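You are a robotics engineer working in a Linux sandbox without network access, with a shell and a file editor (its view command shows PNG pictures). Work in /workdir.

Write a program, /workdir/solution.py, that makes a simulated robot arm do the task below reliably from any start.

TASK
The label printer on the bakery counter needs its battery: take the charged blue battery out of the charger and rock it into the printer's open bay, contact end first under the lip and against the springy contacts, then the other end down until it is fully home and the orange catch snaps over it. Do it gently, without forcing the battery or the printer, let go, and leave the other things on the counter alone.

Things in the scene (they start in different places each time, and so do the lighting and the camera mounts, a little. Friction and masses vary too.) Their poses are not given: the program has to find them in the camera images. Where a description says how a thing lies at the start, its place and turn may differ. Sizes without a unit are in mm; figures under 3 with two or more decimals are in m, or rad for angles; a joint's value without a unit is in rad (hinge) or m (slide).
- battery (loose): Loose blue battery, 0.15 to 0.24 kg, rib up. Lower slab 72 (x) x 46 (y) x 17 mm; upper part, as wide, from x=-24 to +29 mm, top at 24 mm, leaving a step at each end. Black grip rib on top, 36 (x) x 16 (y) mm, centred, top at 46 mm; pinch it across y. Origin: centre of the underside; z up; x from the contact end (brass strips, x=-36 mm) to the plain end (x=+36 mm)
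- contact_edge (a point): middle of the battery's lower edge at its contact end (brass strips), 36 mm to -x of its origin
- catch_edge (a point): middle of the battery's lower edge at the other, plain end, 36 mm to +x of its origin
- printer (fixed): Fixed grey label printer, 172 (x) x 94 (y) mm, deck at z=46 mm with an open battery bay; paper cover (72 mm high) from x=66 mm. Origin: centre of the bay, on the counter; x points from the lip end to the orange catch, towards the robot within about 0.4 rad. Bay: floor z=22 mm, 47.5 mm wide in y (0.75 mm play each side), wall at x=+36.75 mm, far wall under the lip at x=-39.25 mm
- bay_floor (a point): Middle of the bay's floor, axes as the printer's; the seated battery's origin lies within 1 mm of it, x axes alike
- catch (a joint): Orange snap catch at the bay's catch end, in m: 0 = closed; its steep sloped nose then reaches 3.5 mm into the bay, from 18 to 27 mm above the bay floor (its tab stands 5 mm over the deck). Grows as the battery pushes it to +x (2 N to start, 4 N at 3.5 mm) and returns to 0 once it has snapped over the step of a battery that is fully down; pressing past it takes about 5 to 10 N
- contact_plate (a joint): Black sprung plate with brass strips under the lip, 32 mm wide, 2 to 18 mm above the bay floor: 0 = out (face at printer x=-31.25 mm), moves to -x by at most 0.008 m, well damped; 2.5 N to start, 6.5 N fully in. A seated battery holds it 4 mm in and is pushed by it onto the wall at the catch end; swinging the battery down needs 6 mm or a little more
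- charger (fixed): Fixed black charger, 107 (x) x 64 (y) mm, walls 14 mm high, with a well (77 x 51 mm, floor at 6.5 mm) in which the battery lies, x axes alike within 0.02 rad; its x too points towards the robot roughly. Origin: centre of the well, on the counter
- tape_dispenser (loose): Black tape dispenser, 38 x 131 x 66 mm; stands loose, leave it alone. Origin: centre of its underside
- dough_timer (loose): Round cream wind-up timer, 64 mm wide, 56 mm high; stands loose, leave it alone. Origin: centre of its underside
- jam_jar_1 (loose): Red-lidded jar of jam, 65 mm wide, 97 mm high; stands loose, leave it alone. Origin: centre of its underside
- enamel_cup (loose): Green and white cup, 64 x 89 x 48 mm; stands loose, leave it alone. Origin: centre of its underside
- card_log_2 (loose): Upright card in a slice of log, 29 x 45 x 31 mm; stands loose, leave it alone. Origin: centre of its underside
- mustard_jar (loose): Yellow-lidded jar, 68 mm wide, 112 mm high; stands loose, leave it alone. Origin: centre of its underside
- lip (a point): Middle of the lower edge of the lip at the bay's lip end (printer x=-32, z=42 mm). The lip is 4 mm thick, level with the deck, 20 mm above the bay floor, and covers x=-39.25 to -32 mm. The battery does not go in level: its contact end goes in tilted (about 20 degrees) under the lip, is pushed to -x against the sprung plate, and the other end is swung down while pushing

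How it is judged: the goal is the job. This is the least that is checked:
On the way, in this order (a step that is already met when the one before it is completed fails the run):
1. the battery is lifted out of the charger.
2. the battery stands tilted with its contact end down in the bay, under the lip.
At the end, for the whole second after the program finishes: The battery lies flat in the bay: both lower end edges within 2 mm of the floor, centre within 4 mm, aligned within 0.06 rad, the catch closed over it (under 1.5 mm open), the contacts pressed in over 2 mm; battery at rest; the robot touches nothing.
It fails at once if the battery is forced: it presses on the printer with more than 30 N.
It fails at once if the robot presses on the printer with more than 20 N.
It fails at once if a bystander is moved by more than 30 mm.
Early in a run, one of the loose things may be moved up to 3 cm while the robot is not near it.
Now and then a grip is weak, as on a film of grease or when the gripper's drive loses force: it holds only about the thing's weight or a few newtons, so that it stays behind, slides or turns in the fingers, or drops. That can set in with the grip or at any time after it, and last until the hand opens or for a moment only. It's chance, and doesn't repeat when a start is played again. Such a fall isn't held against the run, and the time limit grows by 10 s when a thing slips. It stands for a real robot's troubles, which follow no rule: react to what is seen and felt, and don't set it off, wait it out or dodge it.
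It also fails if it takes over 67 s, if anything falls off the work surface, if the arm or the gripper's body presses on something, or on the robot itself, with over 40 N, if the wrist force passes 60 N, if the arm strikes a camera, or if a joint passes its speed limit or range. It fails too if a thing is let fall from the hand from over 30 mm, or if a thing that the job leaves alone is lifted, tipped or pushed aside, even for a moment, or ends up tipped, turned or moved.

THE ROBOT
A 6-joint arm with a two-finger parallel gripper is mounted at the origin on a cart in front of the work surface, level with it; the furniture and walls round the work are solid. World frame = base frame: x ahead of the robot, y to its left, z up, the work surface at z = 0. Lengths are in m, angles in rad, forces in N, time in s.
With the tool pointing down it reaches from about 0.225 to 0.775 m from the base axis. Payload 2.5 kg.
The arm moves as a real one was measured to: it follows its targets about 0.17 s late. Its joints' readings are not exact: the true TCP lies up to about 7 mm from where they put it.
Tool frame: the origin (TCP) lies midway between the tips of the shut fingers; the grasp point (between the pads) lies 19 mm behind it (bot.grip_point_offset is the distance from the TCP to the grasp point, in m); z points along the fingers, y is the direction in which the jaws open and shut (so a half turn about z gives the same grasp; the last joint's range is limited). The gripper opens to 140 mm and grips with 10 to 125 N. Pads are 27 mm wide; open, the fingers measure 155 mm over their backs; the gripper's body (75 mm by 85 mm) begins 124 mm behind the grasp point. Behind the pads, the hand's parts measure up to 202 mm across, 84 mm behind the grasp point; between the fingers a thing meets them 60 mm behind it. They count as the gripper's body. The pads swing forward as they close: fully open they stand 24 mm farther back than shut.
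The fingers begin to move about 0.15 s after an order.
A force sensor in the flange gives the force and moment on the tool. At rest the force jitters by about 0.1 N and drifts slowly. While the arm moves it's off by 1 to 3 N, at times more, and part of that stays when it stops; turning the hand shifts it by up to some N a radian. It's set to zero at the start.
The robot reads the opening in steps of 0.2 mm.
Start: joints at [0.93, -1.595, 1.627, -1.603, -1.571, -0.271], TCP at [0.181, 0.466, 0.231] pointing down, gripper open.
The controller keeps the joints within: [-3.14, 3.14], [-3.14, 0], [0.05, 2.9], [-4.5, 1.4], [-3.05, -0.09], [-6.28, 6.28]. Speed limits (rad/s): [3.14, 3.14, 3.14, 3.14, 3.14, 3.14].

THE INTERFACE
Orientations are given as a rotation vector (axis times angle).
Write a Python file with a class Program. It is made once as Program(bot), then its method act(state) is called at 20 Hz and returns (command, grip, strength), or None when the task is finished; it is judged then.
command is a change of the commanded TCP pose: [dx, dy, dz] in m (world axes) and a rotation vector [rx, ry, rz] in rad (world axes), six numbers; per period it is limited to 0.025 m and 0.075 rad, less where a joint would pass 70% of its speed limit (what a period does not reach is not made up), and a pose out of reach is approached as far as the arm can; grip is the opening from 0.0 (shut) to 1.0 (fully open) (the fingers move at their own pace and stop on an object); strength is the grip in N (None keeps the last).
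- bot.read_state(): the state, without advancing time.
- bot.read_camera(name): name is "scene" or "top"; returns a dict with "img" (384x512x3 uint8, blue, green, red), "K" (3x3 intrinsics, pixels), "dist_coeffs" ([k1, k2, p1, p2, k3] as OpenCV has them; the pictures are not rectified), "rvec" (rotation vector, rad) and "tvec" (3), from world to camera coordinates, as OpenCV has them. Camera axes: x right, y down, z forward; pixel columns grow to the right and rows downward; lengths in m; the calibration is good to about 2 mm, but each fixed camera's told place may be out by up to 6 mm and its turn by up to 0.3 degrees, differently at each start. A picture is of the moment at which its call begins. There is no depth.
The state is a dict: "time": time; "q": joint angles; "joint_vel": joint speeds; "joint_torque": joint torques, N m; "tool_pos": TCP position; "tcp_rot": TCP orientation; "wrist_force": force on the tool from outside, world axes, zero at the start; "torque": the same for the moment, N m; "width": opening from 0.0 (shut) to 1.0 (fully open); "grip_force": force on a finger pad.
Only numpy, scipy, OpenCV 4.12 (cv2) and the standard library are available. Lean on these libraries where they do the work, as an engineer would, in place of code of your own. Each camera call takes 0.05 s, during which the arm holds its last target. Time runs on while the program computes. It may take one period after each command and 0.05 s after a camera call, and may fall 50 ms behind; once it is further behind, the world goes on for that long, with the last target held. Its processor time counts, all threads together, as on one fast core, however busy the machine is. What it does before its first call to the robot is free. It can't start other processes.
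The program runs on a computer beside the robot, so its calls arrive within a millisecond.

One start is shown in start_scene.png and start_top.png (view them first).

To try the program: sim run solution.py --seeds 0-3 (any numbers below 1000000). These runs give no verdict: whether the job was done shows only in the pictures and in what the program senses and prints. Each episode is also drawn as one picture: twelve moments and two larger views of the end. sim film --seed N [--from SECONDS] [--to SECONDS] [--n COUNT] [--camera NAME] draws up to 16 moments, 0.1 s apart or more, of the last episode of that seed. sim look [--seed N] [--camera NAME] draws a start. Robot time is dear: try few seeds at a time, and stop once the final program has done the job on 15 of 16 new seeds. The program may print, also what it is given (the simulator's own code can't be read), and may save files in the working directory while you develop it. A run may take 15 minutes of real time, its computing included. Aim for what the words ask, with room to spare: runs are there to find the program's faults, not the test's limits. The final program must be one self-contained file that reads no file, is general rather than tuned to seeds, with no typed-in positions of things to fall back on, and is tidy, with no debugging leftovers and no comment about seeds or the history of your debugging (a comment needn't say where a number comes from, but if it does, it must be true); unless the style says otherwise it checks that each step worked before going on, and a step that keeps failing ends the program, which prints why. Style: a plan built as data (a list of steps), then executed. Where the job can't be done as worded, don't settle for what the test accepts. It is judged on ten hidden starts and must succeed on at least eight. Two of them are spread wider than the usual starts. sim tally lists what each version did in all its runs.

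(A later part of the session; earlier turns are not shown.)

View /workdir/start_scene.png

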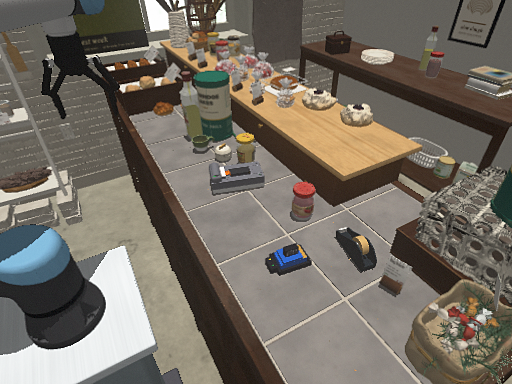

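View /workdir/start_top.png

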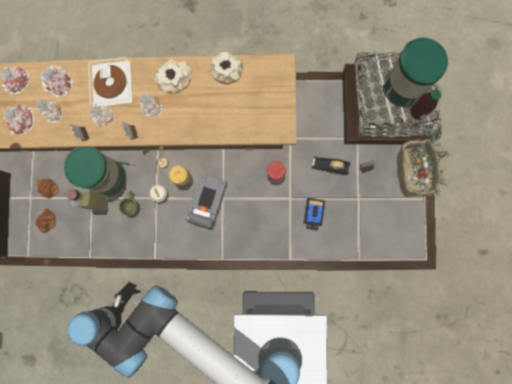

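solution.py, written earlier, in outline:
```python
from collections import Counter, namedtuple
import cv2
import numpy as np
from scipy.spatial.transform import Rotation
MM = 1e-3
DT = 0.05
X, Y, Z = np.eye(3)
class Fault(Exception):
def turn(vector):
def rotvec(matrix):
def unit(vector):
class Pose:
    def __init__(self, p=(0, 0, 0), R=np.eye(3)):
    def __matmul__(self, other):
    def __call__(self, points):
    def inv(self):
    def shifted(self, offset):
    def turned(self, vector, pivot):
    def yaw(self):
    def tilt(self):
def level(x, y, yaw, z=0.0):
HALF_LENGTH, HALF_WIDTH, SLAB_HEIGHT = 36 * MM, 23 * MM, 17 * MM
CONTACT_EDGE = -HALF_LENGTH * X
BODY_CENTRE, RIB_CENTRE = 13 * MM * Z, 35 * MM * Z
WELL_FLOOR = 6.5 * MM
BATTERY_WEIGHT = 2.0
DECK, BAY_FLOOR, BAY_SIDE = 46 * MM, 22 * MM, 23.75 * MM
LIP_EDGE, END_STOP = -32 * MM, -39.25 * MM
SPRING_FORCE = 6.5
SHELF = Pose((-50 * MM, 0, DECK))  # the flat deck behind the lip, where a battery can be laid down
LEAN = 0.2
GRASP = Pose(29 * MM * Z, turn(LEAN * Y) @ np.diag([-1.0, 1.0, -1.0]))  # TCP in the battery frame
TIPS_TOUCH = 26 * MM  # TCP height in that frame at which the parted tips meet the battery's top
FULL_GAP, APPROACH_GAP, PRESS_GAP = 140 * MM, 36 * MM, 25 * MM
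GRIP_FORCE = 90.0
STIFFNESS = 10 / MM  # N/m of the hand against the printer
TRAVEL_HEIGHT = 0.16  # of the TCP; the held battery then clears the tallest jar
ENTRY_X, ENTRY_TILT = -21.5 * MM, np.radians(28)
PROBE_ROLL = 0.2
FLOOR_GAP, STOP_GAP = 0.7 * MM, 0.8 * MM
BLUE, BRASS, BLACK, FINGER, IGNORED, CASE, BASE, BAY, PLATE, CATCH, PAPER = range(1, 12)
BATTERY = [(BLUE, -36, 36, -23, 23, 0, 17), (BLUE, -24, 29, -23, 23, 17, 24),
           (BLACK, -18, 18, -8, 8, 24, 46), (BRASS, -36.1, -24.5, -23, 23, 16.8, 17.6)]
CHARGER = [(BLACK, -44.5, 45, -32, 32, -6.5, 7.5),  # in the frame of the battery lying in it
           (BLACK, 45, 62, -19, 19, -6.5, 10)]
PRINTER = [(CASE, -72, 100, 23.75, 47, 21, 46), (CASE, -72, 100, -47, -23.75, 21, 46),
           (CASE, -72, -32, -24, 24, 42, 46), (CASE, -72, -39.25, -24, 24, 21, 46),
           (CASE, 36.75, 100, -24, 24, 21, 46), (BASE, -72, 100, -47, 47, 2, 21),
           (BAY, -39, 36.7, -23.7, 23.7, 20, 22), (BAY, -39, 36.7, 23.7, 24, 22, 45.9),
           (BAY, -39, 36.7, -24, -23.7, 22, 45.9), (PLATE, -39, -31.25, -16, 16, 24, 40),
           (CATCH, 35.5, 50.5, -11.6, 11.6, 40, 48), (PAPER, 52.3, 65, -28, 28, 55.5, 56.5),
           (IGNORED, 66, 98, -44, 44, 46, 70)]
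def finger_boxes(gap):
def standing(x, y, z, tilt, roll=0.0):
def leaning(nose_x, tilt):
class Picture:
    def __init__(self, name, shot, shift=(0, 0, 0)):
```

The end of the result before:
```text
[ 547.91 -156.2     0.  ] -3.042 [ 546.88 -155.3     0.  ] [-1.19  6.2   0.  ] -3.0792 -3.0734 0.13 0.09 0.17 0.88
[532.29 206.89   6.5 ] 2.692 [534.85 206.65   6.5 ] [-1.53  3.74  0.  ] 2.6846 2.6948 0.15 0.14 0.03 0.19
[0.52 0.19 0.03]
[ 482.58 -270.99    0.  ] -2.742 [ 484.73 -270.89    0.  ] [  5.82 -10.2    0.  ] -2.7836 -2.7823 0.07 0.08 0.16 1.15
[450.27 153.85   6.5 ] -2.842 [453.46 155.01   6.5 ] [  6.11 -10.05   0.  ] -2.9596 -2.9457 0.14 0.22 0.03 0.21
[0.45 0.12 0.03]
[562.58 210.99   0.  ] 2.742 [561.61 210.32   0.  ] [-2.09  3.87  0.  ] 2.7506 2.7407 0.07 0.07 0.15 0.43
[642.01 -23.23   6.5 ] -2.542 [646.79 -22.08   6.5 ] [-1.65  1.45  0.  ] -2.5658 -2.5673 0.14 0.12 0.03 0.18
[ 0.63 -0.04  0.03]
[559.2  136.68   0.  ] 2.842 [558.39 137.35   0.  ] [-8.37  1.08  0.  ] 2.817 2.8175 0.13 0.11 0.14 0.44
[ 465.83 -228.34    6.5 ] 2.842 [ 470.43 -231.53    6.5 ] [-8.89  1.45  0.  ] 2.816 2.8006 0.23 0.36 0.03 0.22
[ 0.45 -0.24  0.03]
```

```bash
cd /workdir; cat > dev/wrap.py <<'E'
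import sys;sys.path.insert(0,'/workdir')
import solution as S,numpy as np,pickle
np.set_printoptions(precision=3,suppress=True,linewidth=200)
class Bot:
    def __init__(s,b): s.b=b;s.shots=[];s.tag=lambda:''
    def read_state(s): return s.b.read_state()
    def read_camera(s,n):
        c=s.b.read_camera(n);s.shots.append((s.tag(),n,c,s.b.read_state()));return c
class Program(S.Program):
    def __init__(s,bot):
        s.bot=Bot(bot);super().__init__(s.bot);s.log=[];s.step='';s.bot.tag=lambda:s.step;s.saved=0
    def act(s,st):
        r=super().act(st);j=s.job;a=j.arm
        e=f=None
        if j.printer is not None:
            h=j.held;e=np.r_[h(S.CONTACT_EDGE)*1e3,np.degrees(h.tilt)];f=j.printer.R.T@a.force
        s.log.append((s.step,st,a.force,e,f,None if j.printer is None else j.printer.R.T@j.printer.p*1e3))
        if r is None or (st['time']>65 and st['time']>s.saved+3):
            s.saved=st['time'];n='/workdir/data/r_%d.pkl'%(abs(j.seen_charger.p[1])*1e4);print(n)
            pickle.dump((s.log,s.bot.shots,[(p.p,p.R) for p in(j.seen_printer,j.seen_charger)],j.shifts),open(n,'wb'))
        return r
E
cat > dev/lg.py <<'E'
import pickle,sys,numpy as np
np.set_printoptions(precision=1,suppress=True,linewidth=200)
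log=pickle.load(open(sys.argv[1],'rb'))[0];t0=float(sys.argv[2]);k=int(sys.argv[3]);t1=float(sys.argv[4]) if len(sys.argv)>4 else 99;last=None
for i,(tag,st,F,e,f,p) in enumerate(log):
    if tag!=last or (t0<st['time']<t1 and i%k==0): print(tag[:16],round(st['time'],2),e,f if f is not None else F,p,round(st['width']*140,1),round(st['grip_force']))
    last=tag
E
sim run dev/wrap.py --seeds 0-1
```

```text
seed 0: ran (32.68 s, 2.08 s of it while the program computed)
  peaks (forces smoothed over 0.04 s; joint_speed as a share of its limit): {'wrist_N': 13.55, 'joint_speed': 0.31}
  printed:
    DBG survey [0.56  0.214 0.   ] 2.7464349325115918 [ 0.645 -0.021  0.007] -2.565827062801992 [array([-2.104,  3.853,  0.   ]), array([-1.681,  1.45 ,  0.   ])]
    DBG fingers [ 0.206 -1.987] 0.24854493
    DBG offset [-1.228 -3.642  5.155]
    DBG grip 0.011115 89.8091967192886 [0.487 0.613 3.241] [0. 0. 0.]
    DBG inhand [  0.781   0.822  -2.002  -0.838 -20.912] 0.10457909 89.36856815591455
    DBG offset [-2.553 -2.559  5.325]
    DBG walls [ 0.    -1.366  0.498]
    DBG floor 1.1075027687824472
    DBG stop -0.5658507729386316 [11.42   0.745  2.764]
    DBG press -0.678999318772723
    DBG found [0.559 0.214 0.024] 2.7406449608182863 [-0.019 -0.065  0.998] in printer [ 0.506  0.089 24.116] -0.005789971693305563
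    The battery is seated.
    /workdir/data/r_206.pkl
seed 1: ran (31.71 s, 2.36 s of it while the program computed)
  peaks (forces smoothed over 0.04 s; joint_speed as a share of its limit): {'wrist_N': 13.21, 'joint_speed': 0.37}
  printed:
    DBG survey [ 0.491 -0.281  0.   ] -2.7831544180849255 [0.46  0.145 0.007] -2.953171784248791 [array([  5.803, -10.229,   0.   ]), array([  6.166, -10.001,   0.   ])]
    DBG fingers [-5.617 -0.924] 0.24768788
    DBG offset [ 0.763 -0.496  4.296]
    DBG grip 0.011115 90.04820707043109 [1.314 0.643 3.72 ] [0. 0. 0.]
    DBG inhand [  0.217  -1.206  -2.754  -0.675 -23.503] 0.10489005 89.47921726896311
    DBG offset [0.939 0.835 4.455]
    DBG walls [0.    0.685 1.283]
    DBG floor 0.32597723610014107
    DBG stop 0.7874899309755051 [12.11  -0.062  2.117]
    DBG press -0.5132422371005585
    DBG found [ 0.489 -0.281  0.022] -2.769428816976368 [ 0.009 -0.003  1.   ] in printer [ 1.265 -0.826 22.159] 0.013725601108557594
    The battery is seated.
    /workdir/data/r_1449.pkl
seed 0 drawn, picture: /workdir/pics/film_8_0.png
seed 1 drawn, picture: /workdir/pics/film_8_1.png
2 run
```

```bash
cd /workdir; python3 dev/lg.py data/r_206.pkl 12 2 29; python3 dev/lg.py data/r_1449.pkl 19 3 28
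```

View /workdir/pics/film_8_1.png

```text
survey the count 0.0 None [0. 0. 0.] None 140.0 0
reach over the b 0.05 None [-0.1 -0.   0. ] None 140.0 0
sight the finger 4.62 None [-0.2 -0.3  0.1] None 36.1 0
feel the battery 4.67 None [-0.1  0.  -0.1] None 36.1 0
grip the rib 6.85 None [-0.4 -0.   3. ] None 36.1 1
lift the battery 8.0 [-189.7  154.1    6.8    0. ] [-0.2 -0.8  5.2] [-434.2 -409.2    5.2] 11.1 90
carry it to the  9.55 [-189.5  153.9  125.8    0. ] [-0.1  0.   0.9] [-434.2 -409.2    5.2] 11.1 89
carry it to the  12.1 [-21.5   0.   88.2  28. ] [-3.2  4.7 -1.7] [-434.2 -409.2    5.2] 11.1 89
carry it to the  12.2 [-21.5  -0.   74.4  28. ] [-3.4  4.6 -1. ] [-434.2 -409.2    5.2] 11.1 89
carry it to the  12.3 [-21.5  -0.   65.4  28. ] [-2.8  4.3 -2.6] [-434.2 -409.2    5.2] 11.1 89
carry it to the  12.4 [-21.5  -0.   64.   28. ] [-2.5  4.4 -3.3] [-434.2 -409.2    5.2] 11.1 89
carry it to the  12.5 [-21.5  -0.   64.   28. ] [-3.4  4.  -2.9] [-434.2 -409.2    5.2] 11.1 89
carry it to the  12.6 [-21.5  -0.   64.   28. ] [-3.5  4.1 -2.4] [-434.2 -409.2    5.2] 11.1 89
carry it to the  12.7 [-21.5  -0.   64.   28. ] [-3.3  4.3 -2.4] [-434.2 -409.2    5.2] 11.1 89
sight the batter 12.75 [-21.5  -0.   64.   28. ] [-3.   4.5 -2.1] [-434.2 -409.2    5.2] 11.1 89
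feel the bay's w 12.8 [-23.1   0.6  63.6  28. ] [-3.1  4.1 -2.1] [-432.6 -409.7    5.3] 11.1 89
feel the bay's w 13.13 [-23.    1.1  62.3  28. ] [-3.   4.4 -1.9] [-432.6 -409.7    5.3] 11.1 89
feel the bay's w 13.23 [-22.8   2.   60.   28. ] [-3.2  4.7 -2.2] [-432.6 -409.7    5.3] 11.1 89
feel the bay's w 13.33 [-22.5   3.2  57.2  27.9] [-2.8  4.9 -2.2] [-432.6 -409.7    5.3] 11.1 89
feel the bay's w 13.43 [-22.2   4.4  54.2  27.8] [-2.5  4.7 -1.8] [-432.6 -409.7    5.3] 11.1 89
feel the bay's w 13.53 [-21.9   5.5  51.5  27.6] [-2.9  4.2 -2.7] [-432.6 -409.7    5.3] 11.1 89
feel the bay's w 13.63 [-21.7   6.4  49.4  27.5] [-3.1  5.  -2.6] [-432.6 -409.7    5.3] 11.1 89
feel the bay's w 13.73 [-21.5   6.9  48.2  27.4] [-3.3  4.4 -2.3] [-432.6 -409.7    5.3] 11.1 89
feel the bay's w 13.83 [-21.5   7.   48.   27.4] [-2.7  5.1 -2.6] [-432.6 -409.7    5.3] 11.1 89
feel the bay's w 13.93 [-21.5   7.   48.   27.4] [-2.8  4.6 -2.4] [-432.6 -409.7    5.3] 11.1 89
feel the bay's w 14.03 [-21.5   7.   48.   27.4] [-2.8  4.6 -2.3] [-432.6 -409.7    5.3] 11.1 89
feel the bay's w 14.13 [-21.5   7.   48.   27.4] [-3.1  4.8 -2.5] [-432.6 -409.7    5.3] 11.1 89
feel the bay's w 14.23 [-21.5   7.   48.   27.4] [-3.   5.  -2.1] [-432.6 -409.7    5.3] 11.1 89
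feel the bay's w 14.33 [-21.5   7.   47.4  27.4] [-0.  -0.  -0.1] [-432.6 -409.7    5.3] 11.1 89
feel the bay's w 14.43 [-21.5   7.   46.8  27.4] [-0.2  0.4 -0.5] [-432.6 -409.7    5.3] 11.1 89
feel the bay's w 14.53 [-21.5   7.   46.2  27.4] [-0.3 -0.1  0.3] [-432.6 -409.7    5.3] 11.1 89
feel the bay's w 14.63 [-21.5   7.   45.6  27.4] [-0.2  0.5 -0.2] [-432.6 -409.7    5.3] 11.1 89
feel the bay's w 14.73 [-21.5   7.   45.   27.4] [-0.2  0.  -0.1] [-432.6 -409.7    5.3] 11.1 89
feel the bay's w 14.83 [-21.5   7.   44.4  27.4] [ 0.1  0.3 -0.2] [-432.6 -409.7    5.3] 11.1 89
feel the bay's w 14.93 [-21.5   7.   43.8  27.4] [-0.3  0.1 -0.2] [-432.6 -409.7    5.3] 11.1 89
feel the bay's w 15.03 [-21.5   7.   43.2  27.4] [-0.3  0.2 -0. ] [-432.6 -409.7    5.3] 11.1 89
feel the bay's w 15.13 [-21.5   7.   42.6  27.4] [0.1 0.  0.2] [-432.6 -409.7    5.3] 11.1 89
feel the bay's w 15.23 [-21.5   7.   42.   27.4] [-0.2  0.6  2.2] [-432.6 -409.7    5.3] 11.1 90
feel the bay's w 15.33 [-21.5   7.   44.2  27.4] [0.6 0.  5.4] [-432.6 -409.7    5.3] 11.1 90
feel the bay's w 15.43 [-21.5   7.   44.2  27.4] [0.  0.2 0.8] [-432.6 -409.7    5.3] 11.1 89
feel the bay's w 15.53 [-21.5   6.7  44.2  27.4] [-0.   0.3 -0.2] [-432.6 -409.7    5.3] 11.1 89
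feel the bay's w 15.63 [-21.5   6.1  44.2  27.4] [-0.4  0.1 -0.4] [-432.6 -409.7    5.3] 11.1 89
feel the bay's w 15.73 [-21.5   5.5  44.2  27.4] [-0.3 -0.  -0.2] [-432.6 -409.7    5.3] 11.1 89
feel the bay's w 15.83 [-21.5   4.9  44.2  27.4] [-0.1 -0.1 -0.2] [-432.6 -409.7    5.3] 11.1 89
feel the bay's w 15.93 [-21.5   4.3  44.2  27.4] [-0.2 -0.3 -0.2] [-432.6 -409.7    5.3] 11.1 89
feel the bay's w 16.03 [-21.5   3.7  44.2  27.4] [-0.3  0.1 -0.2] [-432.6 -409.7    5.3] 11.1 89
feel the bay's w 16.13 [-21.5   3.1  44.2  27.4] [ 0.1  0.2 -0.3] [-432.6 -409.7    5.3] 11.1 89
feel the bay's w 16.23 [-21.5   2.5  44.2  27.4] [-0.1 -0.  -0.4] [-432.6 -409.7    5.3] 11.1 89
feel the bay's w 16.33 [-21.5   1.9  44.2  27.4] [ 0.1  0.3 -0.1] [-432.6 -409.7    5.3] 11.1 89
feel the bay's w 16.43 [-21.5   1.3  44.2  27.4] [ 0.   0.8 -0.1] [-432.6 -409.7    5.3] 11.1 89
feel the bay's w 16.53 [-21.5   0.7  44.2  27.4] [ 0.1  0.3 -0.1] [-432.6 -409.7    5.3] 11.1 89
feel the bay's w 16.63 [-21.5   0.1  44.2  27.4] [-0.1  0.3 -0.3] [-432.6 -409.7    5.3] 11.1 89
feel the bay's w 16.73 [-21.5  -0.5  44.2  27.4] [ 0.1 -0.1 -0.2] [-432.6 -409.7    5.3] 11.1 89
feel the bay's w 16.83 [-21.5  -1.1  44.2  27.4] [ 0.   0.1 -0.6] [-432.6 -409.7    5.3] 11.1 89
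feel the bay's w 16.93 [-21.5  -1.7  44.2  27.4] [-0.5  0.3 -0.3] [-432.6 -409.7    5.3] 11.1 89
feel the bay's w 17.03 [-21.5  -2.3  44.2  27.4] [-0.2  0.4 -0.1] [-432.6 -409.7    5.3] 11.1 89
feel the bay's w 17.13 [-21.5  -2.9  44.2  27.4] [-0.1  2.5  0.3] [-432.6 -409.7    5.3] 11.1 89
lower the contac 17.18 [-21.5  -0.2  43.7  27.4] [0.1 3.7 0.4] [-432.6 -411.1    5.8] 11.1 89
lower the contac 17.23 [-21.5  -0.2  43.7  27.5] [0.1 4.9 1.2] [-432.6 -411.1    5.8] 11.1 89
lower the contac 17.33 [-21.5  -0.2  43.6  27.5] [-0.3  3.2 -0.5] [-432.6 -411.     5.8] 11.1 89
lower the contac 17.43 [-21.5  -0.1  43.5  27.6] [-0.3  2.1 -0.8] [-432.6 -411.     5.8] 11.1 89
lower the contac 17.53 [-21.5  -0.1  43.5  27.7] [-0.2  1.1 -1.3] [-432.6 -411.     5.8] 11.1 89
lower the contac 17.63 [-21.5  -0.1  43.4  27.8] [ 0.   0.1 -0.9] [-432.6 -411.     5.8] 11.1 89
lower the contac 17.73 [-21.5  -0.1  43.3  27.9] [ 0.2 -0.2 -0.6] [-432.6 -411.     5.8] 11.1 89
lower the contac 17.83 [-21.5  -0.1  43.3  27.9] [ 0.2 -0.6 -0.4] [-432.6 -411.     5.8] 11.1 89
lower the contac 17.93 [-21.5  -0.   43.2  28. ] [-0.2 -0.7  0.2] [-432.6 -411.     5.8] 11.1 89
lower the contac 18.03 [-21.5  -0.   43.1  28. ] [-0.3 -0.5  0.1] [-432.6 -411.     5.8] 11.1 89
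lower the contac 18.13 [-21.5  -0.   43.   28. ] [ 0.1 -0.6 -0.1] [-432.6 -411.     5.8] 11.1 89
lower the contac 18.23 [-21.5  -0.   43.   28. ] [-0.1  0.1 -0.3] [-432.6 -411.     5.8] 11.1 89
lower the contac 18.33 [-21.5  -0.   41.5  28. ] [-0.6  0.  -0.1] [-432.6 -411.     5.8] 11.1 89
lower the contac 18.43 [-21.5  -0.   40.   28. ] [ 0.  -0.2  0.3] [-432.6 -411.     5.8] 11.1 89
lower the contac 18.53 [-21.5  -0.   38.5  28. ] [-0.2 -0.5  0.4] [-432.6 -411.     5.8] 11.1 89
lower the contac 18.63 [-21.5  -0.   37.   28. ] [-0.2 -0.6 -0.5] [-432.6 -411.     5.8] 11.1 89
lower the contac 18.73 [-21.5   0.   35.5  28. ] [ 0.1 -0.8  0.1] [-432.6 -411.     5.8] 11.1 89
lower the contac 18.83 [-21.5   0.   34.   28. ] [ 0.2 -0.8  0.1] [-432.6 -411.     5.8] 11.1 89
lower the contac 18.93 [-21.5   0.   32.5  28. ] [-0.4 -0.5 -0.2] [-432.6 -411.     5.8] 11.1 89
lower the contac 19.03 [-21.5   0.   31.   28. ] [-0.2 -0.3 -0.1] [-432.6 -411.     5.8] 11.1 89
lower the contac 19.13 [-21.5   0.   29.5  28. ] [-0.4 -0.5  0.1] [-432.6 -411.     5.8] 11.1 89
lower the contac 19.23 [-21.5   0.   28.   28. ] [ 0.2 -0.8  0.5] [-432.6 -411.     5.8] 11.1 89
lower the contac 19.33 [-21.5   0.   26.5  28. ] [ 0.3  0.  -0.5] [-432.6 -411.     5.8] 11.1 89
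lower the contac 19.43 [-21.5   0.   25.   28. ] [ 0.  -0.3  0.3] [-432.6 -411.     5.8] 11.1 89
feel the bay's f 19.53 [-21.5   0.   25.   28. ] [-0.1 -0.1  0.2] [-432.6 -411.     5.8] 11.1 89
feel the bay's f 19.63 [-21.5   0.   25.   28. ] [-0.3 -0.6  0.3] [-432.6 -411.     5.8] 11.1 89
feel the bay's f 19.73 [-21.5   0.   24.4  28. ] [-0.3 -0.1  0.8] [-432.6 -411.     5.8] 11.1 89
feel the bay's f 19.83 [-21.5   0.   23.8  28. ] [-0.1 -0.   0.5] [-432.6 -411.     5.8] 11.1 89
feel the bay's f 19.93 [-21.5   0.   23.2  28. ] [ 0.  -0.1  0.1] [-432.6 -411.     5.8] 11.1 89
feel the bay's f 20.03 [-21.5   0.   22.6  28. ] [-0.3  0.2  0.4] [-432.6 -411.     5.8] 11.1 89
feel the bay's f 20.13 [-21.5   0.   22.   28. ] [-0.   0.2  0.6] [-432.6 -411.     5.8] 11.1 89
push it under th 20.23 [-21.5  -0.   21.8  28. ] [0.5 1.2 4.8] [-432.6 -411.     6.9] 11.1 90
push it under th 20.33 [-21.5  -0.   22.4  28. ] [1.  1.2 5.4] [-432.6 -411.     6.9] 11.1 90
push it under th 20.43 [-22.   -0.   22.7  28. ] [-0.4  0.6  0.3] [-432.6 -411.     6.9] 11.1 89
push it under th 20.53 [-23.1  -0.   22.7  28. ] [-0.3  0.1 -0.2] [-432.6 -411.     6.9] 11.1 89
push it under th 20.63 [-24.2  -0.   22.7  28. ] [-0.2  0.5 -0.3] [-432.6 -411.     6.9] 11.1 89
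push it under th 20.73 [-25.2  -0.   22.7  28. ] [ 0.4  0.1 -0.1] [-432.6 -411.     6.9] 11.1 89
push it under th 20.83 [-26.3  -0.   22.7  28. ] [3.1 0.8 1.3] [-432.6 -411.     6.9] 11.1 89
push it under th 20.93 [-26.9  -0.   22.7  28. ] [3.7 0.9 0.4] [-432.6 -411.     6.9] 11.1 89
push it under th 21.03 [-27.5  -0.   22.7  28. ] [4.  0.6 0.8] [-432.6 -411.     6.9] 11.1 89
push it under th 21.13 [-28.1  -0.   22.7  28. ] [4.3 0.6 0.8] [-432.6 -411.     6.9] 11.1 89
push it under th 21.23 [-28.7  -0.   22.7  28. ] [4.3 0.6 1.3] [-432.6 -411.     6.9] 11.1 89
push it under th 21.33 [-29.3  -0.   22.7  28. ] [4.5 0.5 1.3] [-432.6 -411.     6.9] 11.1 89
push it under th 21.43 [-29.9  -0.   22.7  28. ] [5.2 0.7 1. ] [-432.6 -411.     6.9] 11.1 89
push it under th 21.53 [-30.5  -0.   22.7  28. ] [5.7 0.4 1.4] [-432.6 -411.     6.9] 11.1 89
push it under th 21.63 [-31.1  -0.   22.7  28. ] [5.5 0.8 1. ] [-432.6 -411.     6.9] 11.1 89
push it under th 21.73 [-31.7  -0.   22.7  28. ] [5.9 0.5 1.2] [-432.6 -411.     6.9] 11.1 89
push it under th 21.83 [-32.3  -0.   22.7  28. ] [6.2 0.3 1.5] [-432.6 -411.     6.9] 11.1 89
push it under th 21.93 [-32.9  -0.   22.7  28. ] [6.4 0.6 2. ] [-432.6 -411.     6.9] 11.1 89
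push it under th 22.03 [-33.5  -0.   22.7  28. ] [6.7 0.5 2. ] [-432.6 -411.     6.9] 11.1 89
push it under th 22.13 [-34.1  -0.   22.7  28. ] [7.  0.8 1.9] [-432.6 -411.     6.9] 11.1 89
push it under th 22.23 [-34.7  -0.   22.7  28. ] [9.5 0.9 2.5] [-432.6 -411.     6.9] 11.1 89
swing it down 22.33 [-31.4  -0.   22.7  28. ] [11.4  0.7  2.8] [-433.1 -411.     6.9] 11.1 89
swing it down 22.43 [-30.8  -0.   22.7  28. ] [ 9.5 -0.   2. ] [-433.1 -411.     6.9] 11.1 89
swing it down 22.53 [-30.6  -0.   22.7  27.5] [ 5.5 -0.4 -0.7] [-433.1 -411.     6.9] 11.1 89
swing it down 22.63 [-30.8   0.   22.7  26.6] [ 5.   0.  -0.9] [-433.1 -411.     6.9] 11.1 89
swing it down 22.73 [-31.1  -0.   22.7  25.7] [ 5.4 -0.4 -1.2] [-433.1 -411.     6.9] 11.1 89
swing it down 22.83 [-31.3  -0.   22.7  24.8] [ 5.  -0.7 -0.9] [-433.1 -411.     6.9] 11.1 89
swing it down 22.93 [-31.6   0.   22.7  23.9] [ 5.6 -0.5 -1.1] [-433.1 -411.     6.9] 11.1 89
swing it down 23.03 [-31.8  -0.   22.7  23. ] [ 5.3  0.2 -1. ] [-433.1 -411.     6.9] 11.1 89
swing it down 23.13 [-32.   -0.   22.7  22.1] [ 4.8 -0.1 -0.8] [-433.1 -411.     6.9] 11.1 89
swing it down 23.23 [-32.3  -0.   22.7  21.2] [ 5.3 -0.1 -0.4] [-433.1 -411.     6.9] 11.1 89
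swing it down 23.33 [-32.5   0.   22.7  20.3] [ 5.  -0.3 -0.7] [-433.1 -411.     6.9] 11.1 89
swing it down 23.43 [-32.8  -0.   22.7  19.4] [ 5.  -0.2 -0.4] [-433.1 -411.     6.9] 11.1 89
swing it down 23.53 [-33.   -0.   22.7  18.5] [ 5.2 -0.3 -0.6] [-433.1 -411.     6.9] 11.1 89
swing it down 23.63 [-33.3  -0.   22.7  17.6] [ 4.8  0.3 -0.5] [-433.1 -411.     6.9] 11.1 89
swing it down 23.73 [-33.6   0.   22.7  16.7] [4.6 0.5 0.4] [-433.1 -411.     6.9] 11.1 89
swing it down 23.83 [-33.8  -0.   22.7  15.8] [2.9 0.4 2.2] [-433.1 -411.     6.9] 11.1 89
swing it down 23.93 [-34.1   0.   22.7  14.9] [2.6 0.2 2.3] [-433.1 -411.     6.9] 11.1 89
swing it down 24.03 [-34.3  -0.   22.7  14. ] [2.6 0.7 2.8] [-433.1 -411.     6.9] 11.1 90
swing it down 24.13 [-34.6  -0.   22.7  13.1] [2.2 0.3 3.5] [-433.1 -411.     6.9] 11.1 90
swing it down 24.23 [-34.9  -0.   22.7  12.2] [ 2.1 -0.2  2.5] [-433.1 -411.     6.9] 11.1 89
swing it down 24.33 [-35.1  -0.   22.7  11.3] [2.2 0.6 3.1] [-433.1 -411.     6.9] 11.1 90
swing it down 24.43 [-35.4  -0.   22.7  10.4] [2.3 0.3 3. ] [-433.1 -411.     6.9] 11.1 89
swing it down 24.53 [-35.6  -0.   22.7   9.5] [2.8 0.2 2.8] [-433.1 -411.     6.9] 11.1 89
swing it down 24.63 [-35.9   0.   22.7   8.6] [ 3.  -0.4  2.2] [-433.1 -411.     6.9] 11.1 89
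swing it down 24.73 [-36.2  -0.   22.7   7.7] [3.4 0.1 2.4] [-433.1 -411.     6.9] 11.1 89
swing it down 24.83 [-36.4  -0.   22.7   6.8] [ 3.1 -0.6  2. ] [-433.1 -411.     6.9] 11.1 89
swing it down 24.93 [-36.7  -0.   22.7   5.9] [ 3.2 -0.8  1.8] [-433.1 -411.     6.9] 11.1 89
swing it down 25.03 [-37.    0.   22.7   5. ] [ 2.8 -0.8  1.6] [-433.1 -411.     6.9] 11.1 89
swing it down 25.13 [-37.2   0.   22.7   4.1] [ 2.9 -0.8  1.5] [-433.1 -411.     6.9] 11.1 89
swing it down 25.23 [-37.5  -0.   22.7   3.2] [ 2.6 -0.3  1.6] [-433.1 -411.     6.9] 11.1 89
swing it down 25.33 [-37.8  -0.   22.7   2.3] [ 3.4 -0.9  1.4] [-433.1 -411.     6.9] 11.1 89
swing it down 25.43 [-38.   -0.   22.7   1.4] [ 3.2 -1.2  1.7] [-433.1 -411.     6.9] 11.1 89
swing it down 25.53 [-38.3  -0.   22.7   0.5] [ 3.4 -0.9  1.8] [-433.1 -411.     6.9] 11.1 89
swing it down 25.63 [-38.4   0.   22.7   0. ] [ 3.4 -0.6  2.2] [-433.1 -411.     6.9] 11.1 89
swing it down 25.73 [-37.9  -0.   22.7   0. ] [ 3.8 -0.8  2.8] [-433.1 -411.     6.9] 11.1 89
swing it down 25.83 [-37.4  -0.   22.7   0. ] [ 2.9 -0.8  2.6] [-433.1 -411.     6.9] 11.1 89
swing it down 25.93 [-36.8  -0.   22.7   0. ] [ 2.4 -0.7  2.7] [-433.1 -411.     6.9] 11.1 89
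swing it down 26.03 [-36.3  -0.   22.7   0. ] [ 2.  -1.   2.8] [-433.1 -411.     6.9] 11.1 89
let go 26.08 [-36.3  -0.   22.7   0. ] [ 2.1 -1.   2.5] [-433.1 -411.     6.9] 11.1 89
let go 26.13 [-36.3  -0.   22.7   0. ] [ 1.8 -0.9  2.1] [-433.1 -411.     6.9] 11.1 89
let go 26.23 [-36.3  -0.   22.7   0. ] [ 1.5 -0.7  2.2] [-433.1 -411.     6.9] 11.1 89
let go 26.33 [-36.3  -0.   22.7   0. ] [-0.8 -0.4  4.4] [-433.1 -411.     6.9] 25.0 0
let go 26.43 [-36.3  -0.   22.7   0. ] [-0.6 -0.4  4.1] [-433.1 -411.     6.9] 25.0 0
let go 26.53 [-36.3  -0.   22.7   0. ] [-0.8 -0.3  4.3] [-433.1 -411.     6.9] 25.0 0
let go 26.63 [-36.3  -0.   22.7   0. ] [-0.7 -0.4  3.9] [-433.1 -411.     6.9] 25.0 0
press it home 26.73 [-36.3  -0.   22.4   0. ] [-0.1  0.   0.1] [-433.1 -411.     6.9] 25.0 0
press it home 26.83 [-36.3  -0.   21.9   0. ] [-0.1  0.   0.4] [-433.1 -411.     6.9] 25.0 0
press it home 26.93 [-36.3  -0.   21.4   0. ] [-0.2 -0.3  0. ] [-433.1 -411.     6.9] 25.0 0
press it home 27.03 [-36.3  -0.   20.9   0. ] [-0.2  0.2  0.7] [-433.1 -411.     6.9] 25.0 0
press it home 27.13 [-36.3  -0.   20.4   0. ] [-0.2  0.1  0.1] [-433.1 -411.     6.9] 25.0 0
press it home 27.23 [-36.3  -0.   19.9   0. ] [ 0.  -0.3 -0.1] [-433.1 -411.     6.9] 25.0 0
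press it home 27.33 [-36.3  -0.   19.4   0. ] [-0.1 -0.3 -0.1] [-433.1 -411.     6.9] 25.0 0
press it home 27.43 [-36.3  -0.   18.9   0. ] [-0.4 -0.3  0.4] [-433.1 -411.     6.9] 25.0 0
press it home 27.53 [-36.3  -0.   18.4   0. ] [-0.2 -0.3  0.7] [-433.1 -411.     6.9] 25.0 0
press it home 27.63 [-36.3  -0.   17.9   0. ] [ 0.7 -0.3  1.2] [-433.1 -411.     6.9] 25.0 0
press it home 27.73 [-36.3  -0.   17.4   0. ] [ 0.1 -0.2  0.3] [-433.1 -411.     6.9] 25.0 0
press it home 27.83 [-36.3  -0.   16.9   0. ] [ 0.5 -0.2  0.2] [-433.1 -411.     6.9] 25.0 0
press it home 27.93 [-36.3  -0.   16.4   0. ] [1.1 0.7 2.8] [-433.1 -411.     6.9] 25.0 1
press it home 28.03 [-36.3  -0.   15.9   0. ] [3.4 1.8 8.6] [-433.1 -411.     6.9] 25.0 4
stand back 28.08 [-36.1  -0.   18.    0. ] [ 4.4  2.6 11. ] [-433.1 -411.     6.9] 25.0 5
stand back 28.13 [-35.6  -0.   20.3   0. ] [ 6.3  3.4 13.8] [-433.1 -411.     6.9] 25.0 7
stand back 28.23 [-34.2  -0.   27.6   0. ] [-0.2  0.1 -0.4] [-433.1 -411.     6.9] 25.0 0
stand back 28.33 [-32.4  -0.   36.3   0. ] [-0.2 -0.4 -0.3] [-433.1 -411.     6.9] 35.9 0
stand back 28.43 [-30.9  -0.   43.6   0. ] [ 0.3  0.3 -0.3] [-433.1 -411.     6.9] 36.1 0
stand back 28.53 [-30.3  -0.   46.6   0. ] [-0.1  0.1  0.2] [-433.1 -411.     6.9] 36.1 0
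stand back 28.63 [-30.3  -0.   52.4   0. ] [-0.2 -0.3  0.3] [-433.1 -411.     6.9] 36.1 0
stand back 28.73 [-30.3  -0.   66.7   0. ] [ 0.3 -0.4 -0.9] [-433.1 -411.     6.9] 36.1 0
stand back 28.83 [-30.3  -0.   85.3   0. ] [-0.1  0.4 -1.4] [-433.1 -411.     6.9] 36.1 0
stand back 28.93 [-30.3  -0.  104.    0. ] [-0.3 -0.3 -0.6] [-433.1 -411.     6.9] 36.1 0
find the battery 30.43 [220.8 -56.7 164.1   0. ] [ 0.6 -1.7  0.3] [-433.1 -411.     6.9] 36.1 0
confirm that it  30.48 [220.8 -56.7 164.1   0. ] [ 0.7 -2.4  0.2] [-433.1 -411.     6.9] 36.1 0
survey the count 0.0 None [0. 0. 0.] None 140.0 0
reach over the b 0.05 None [-0.   0.   0.3] None 140.0 0
sight the finger 4.09 None [-0.   0.2 -0.1] None 36.1 0
feel the battery 4.14 None [0.  0.2 0. ] None 36.1 0
grip the rib 6.3 None [-2.  -0.3  4.9] None 36.1 3
lift the battery 7.45 [-155.9 -403.8    6.8    0. ] [-1.5 -0.1  5.7] [-361.3  436.1    4.3] 11.1 90
carry it to the  9.0 [-155.7 -403.1  126.7    0. ] [0.  0.6 0.7] [-361.3  436.1    4.3] 11.1 90
sight the batter 12.0 [-21.5   0.   64.   28. ] [-2.2  1.5  1. ] [-361.3  436.1    4.3] 11.1 89
feel the bay's w 12.05 [-20.9   1.3  63.7  28. ] [-1.9  1.   1.3] [-361.9  434.9    4.5] 11.1 89
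lower the contac 16.02 [-21.5  -0.1  43.4  27.5] [ 0.3  3.1 -0.6] [-361.9  435.6    5.7] 11.1 89
feel the bay's f 18.32 [-21.5   0.   25.   28. ] [ 0.2  0.9 -1. ] [-361.9  435.6    5.7] 11.1 90
feel the bay's f 19.07 [-21.5   0.   21.1  28. ] [ 0.3  1.1 -0.8] [-361.9  435.6    5.7] 11.1 90
push it under th 19.17 [-21.5   0.   21.8  28. ] [ 1.3 -0.5  5.3] [-361.9  435.6    6.1] 11.1 90
push it under th 19.22 [-21.5   0.   22.1  28. ] [ 1.4 -0.8  7.7] [-361.9  435.6    6.1] 11.1 90
push it under th 19.37 [-22.    0.   22.7  28. ] [ 0.4  1.2 -0.6] [-361.9  435.6    6.1] 11.1 90
push it under th 19.52 [-23.6   0.   22.7  28. ] [ 0.4  1.2 -0.9] [-361.9  435.6    6.1] 11.1 90
push it under th 19.67 [-25.2   0.   22.7  28. ] [ 3.7  0.8 -1.2] [-361.9  435.6    6.1] 11.1 89
push it under th 19.82 [-26.6   0.   22.7  28. ] [ 4.3  0.7 -1.1] [-361.9  435.6    6.1] 11.1 89
push it under th 19.97 [-27.5   0.   22.7  28. ] [ 4.5  0.3 -0.9] [-361.9  435.6    6.1] 11.1 89
push it under th 20.12 [-28.4   0.   22.7  28. ] [ 5.2  0.2 -0.8] [-361.9  435.6    6.1] 11.1 89
push it under th 20.27 [-29.3   0.   22.7  28. ] [ 5.4  0.2 -1. ] [-361.9  435.6    6.1] 11.1 89
push it under th 20.42 [-30.2   0.   22.7  28. ] [ 5.6  0.2 -0.8] [-361.9  435.6    6.1] 11.1 89
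push it under th 20.57 [-31.1   0.   22.7  28. ] [ 6.4  0.6 -0.5] [-361.9  435.6    6.1] 11.1 89
push it under th 20.72 [-32.    0.   22.7  28. ] [ 6.9  0.6 -0.2] [-361.9  435.6    6.1] 11.1 89
push it under th 20.87 [-32.9   0.   22.7  28. ] [7.9 0.6 0.3] [-361.9  435.6    6.1] 11.1 89
swing it down 21.02 [-31.5   0.   22.7  28. ] [12.1 -0.1  2.1] [-361.1  435.6    6.1] 11.1 89
swing it down 21.17 [-30.5   0.   22.7  28. ] [ 7.6  0.7 -0.2] [-361.1  435.6    6.1] 11.1 89
swing it down 21.32 [-30.8  -0.   22.7  26.6] [ 6.   0.9 -0.4] [-361.1  435.6    6.1] 11.1 89
swing it down 21.47 [-31.2   0.   22.7  25.3] [ 5.9  1.  -2.1] [-361.1  435.6    6.1] 11.1 89
swing it down 21.62 [-31.6  -0.   22.7  23.9] [ 6.1  1.  -2.4] [-361.1  435.6    6.1] 11.1 89
swing it down 21.77 [-31.9  -0.   22.7  22.6] [ 5.8  1.  -2.3] [-361.1  435.6    6.1] 11.1 89
swing it down 21.92 [-32.3   0.   22.7  21.2] [ 6.3  0.9 -2.6] [-361.1  435.6    6.1] 11.1 89
swing it down 22.07 [-32.7  -0.   22.7  19.9] [ 5.4  1.1 -2.7] [-361.1  435.6    6.1] 11.1 89
swing it down 22.22 [-33.    0.   22.7  18.5] [ 6.2  0.9 -2.5] [-361.1  435.6    6.1] 11.1 89
swing it down 22.37 [-33.4  -0.   22.7  17.2] [ 6.2  0.7 -2.4] [-361.1  435.6    6.1] 11.1 89
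swing it down 22.52 [-33.8  -0.   22.7  15.8] [ 4.7  0.7 -0. ] [-361.1  435.6    6.1] 11.1 89
swing it down 22.67 [-34.2   0.   22.7  14.5] [4.1 0.8 0.1] [-361.1  435.6    6.1] 11.1 89
swing it down 22.82 [-34.6  -0.   22.7  13.1] [ 4.   1.8 -1.1] [-361.1  435.6    6.1] 11.1 89
swing it down 22.97 [-35.   -0.   22.7  11.8] [ 4.2  0.9 -1.1] [-361.1  435.6    6.1] 11.1 90
swing it down 23.12 [-35.4  -0.   22.7  10.4] [ 4.4  1.5 -2.1] [-361.1  435.6    6.1] 11.1 89
swing it down 23.27 [-35.8  -0.   22.7   9.1] [ 4.5  1.7 -2.6] [-361.1  435.6    6.1] 11.1 89
swing it down 23.42 [-36.2   0.   22.7   7.7] [ 4.7  1.6 -2.6] [-361.1  435.6    6.1] 11.1 89
swing it down 23.57 [-36.6  -0.   22.7   6.4] [ 5.5  1.  -2.1] [-361.1  435.6    6.1] 11.1 89
swing it down 23.72 [-37.   -0.   22.7   5. ] [ 5.6  1.6 -2.2] [-361.1  435.6    6.1] 11.1 89
swing it down 23.87 [-37.4  -0.   22.7   3.6] [ 5.7  1.3 -2. ] [-361.1  435.6    6.1] 11.1 89
swing it down 24.02 [-37.8   0.   22.7   2.3] [ 6.3  1.3 -2.7] [-361.1  435.6    6.1] 11.1 89
swing it down 24.17 [-38.2  -0.   22.7   0.9] [ 7.2  1.3 -2.3] [-361.1  435.6    6.1] 11.1 89
swing it down 24.32 [-38.4  -0.   22.7   0. ] [ 7.8  2.2 -2.7] [-361.1  435.6    6.1] 11.1 90
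swing it down 24.47 [-37.6  -0.   22.7   0. ] [ 7.6  1.8 -2.5] [-361.1  435.6    6.1] 11.1 90
swing it down 24.62 [-36.8   0.   22.7   0. ] [ 6.7  2.1 -3.1] [-361.1  435.6    6.1] 11.1 89
let go 24.77 [-36.2  -0.   22.7   0. ] [ 6.2  2.3 -3.1] [-361.1  435.6    6.1] 11.1 89
let go 24.92 [-36.2  -0.   22.7   0. ] [ 6.3  2.1 -3.2] [-361.1  435.6    6.1] 11.1 89
let go 25.07 [-36.2  -0.   22.7   0. ] [ 1.6  1.1 -0.4] [-361.1  435.6    6.1] 25.0 0
let go 25.22 [-36.2  -0.   22.7   0. ] [ 1.4  0.6 -0.5] [-361.1  435.6    6.1] 25.0 0
let go 25.37 [-36.2  -0.   22.7   0. ] [ 1.7  0.9 -0.3] [-361.1  435.6    6.1] 25.0 0
press it home 25.42 [-36.2  -0.   22.4   0. ] [ 0.3 -0.3 -0.1] [-361.1  435.6    6.1] 25.0 0
press it home 25.52 [-36.2  -0.   21.9   0. ] [ 0.1 -0.2 -0. ] [-361.1  435.6    6.1] 25.0 0
press it home 25.67 [-36.2  -0.   21.2   0. ] [-0.3 -0.   0.1] [-361.1  435.6    6.1] 25.0 0
press it home 25.82 [-36.2  -0.   20.4   0. ] [ 0.  -0.2  0. ] [-361.1  435.6    6.1] 25.0 0
press it home 25.97 [-36.2  -0.   19.7   0. ] [-0.2 -0.3  0.2] [-361.1  435.6    6.1] 25.0 0
press it home 26.12 [-36.2  -0.   18.9   0. ] [-0.   0.1 -0. ] [-361.1  435.6    6.1] 25.0 0
press it home 26.27 [-36.2  -0.   18.2   0. ] [-0.1  0.1  0. ] [-361.1  435.6    6.1] 25.0 0
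press it home 26.42 [-36.2  -0.   17.4   0. ] [ 0.3 -0.  -0.1] [-361.1  435.6    6.1] 25.0 0
press it home 26.57 [-36.2  -0.   16.7   0. ] [ 0.3 -0.6  2.2] [-361.1  435.6    6.1] 25.0 1
stand back 26.72 [-36.    0.   18.4   0. ] [ 2.8 -3.8 10.5] [-361.1  435.6    6.1] 25.0 5
stand back 26.87 [-33.8  -0.   29.7   0. ] [-0.   0.2 -0.5] [-361.1  435.6    6.1] 25.0 0
stand back 27.02 [-31.    0.   43.1   0. ] [-0.2 -0.3 -0.2] [-361.1  435.6    6.1] 36.1 0
stand back 27.17 [-30.3   0.   48.4   0. ] [ 0.2 -0.2  0.3] [-361.1  435.6    6.1] 36.1 0
stand back 27.32 [-30.3   0.   67.1   0. ] [ 0.1  0.  -0.5] [-361.1  435.6    6.1] 36.1 0
stand back 27.47 [-30.3   0.   95.6   0. ] [ 0.5 -0.1 -1.5] [-361.1  435.6    6.1] 36.1 0
stand back 27.62 [-30.3   0.  119.2   0. ] [-0.2 -0.3  0.1] [-361.1  435.6    6.1] 36.1 0
stand back 27.77 [-30.2  -1.6 125.1   0. ] [ 0.4 -0.2  0.3] [-361.1  435.6    6.1] 36.1 0
stand back 27.92 [-28.9 -24.  127.7   0. ] [ 0.5  0.9 -0. ] [-361.1  435.6    6.1] 36.1 0
find the battery 29.22 [  -8.5 -350.5  164.9    0. ] [ 1.5 -1.7 -0.1] [-361.1  435.6    6.1] 36.1 0
confirm that it  29.27 [  -8.5 -350.5  164.9    0. ] [ 1.4 -1.1 -0. ] [-361.1  435.6    6.1] 36.1 0
```

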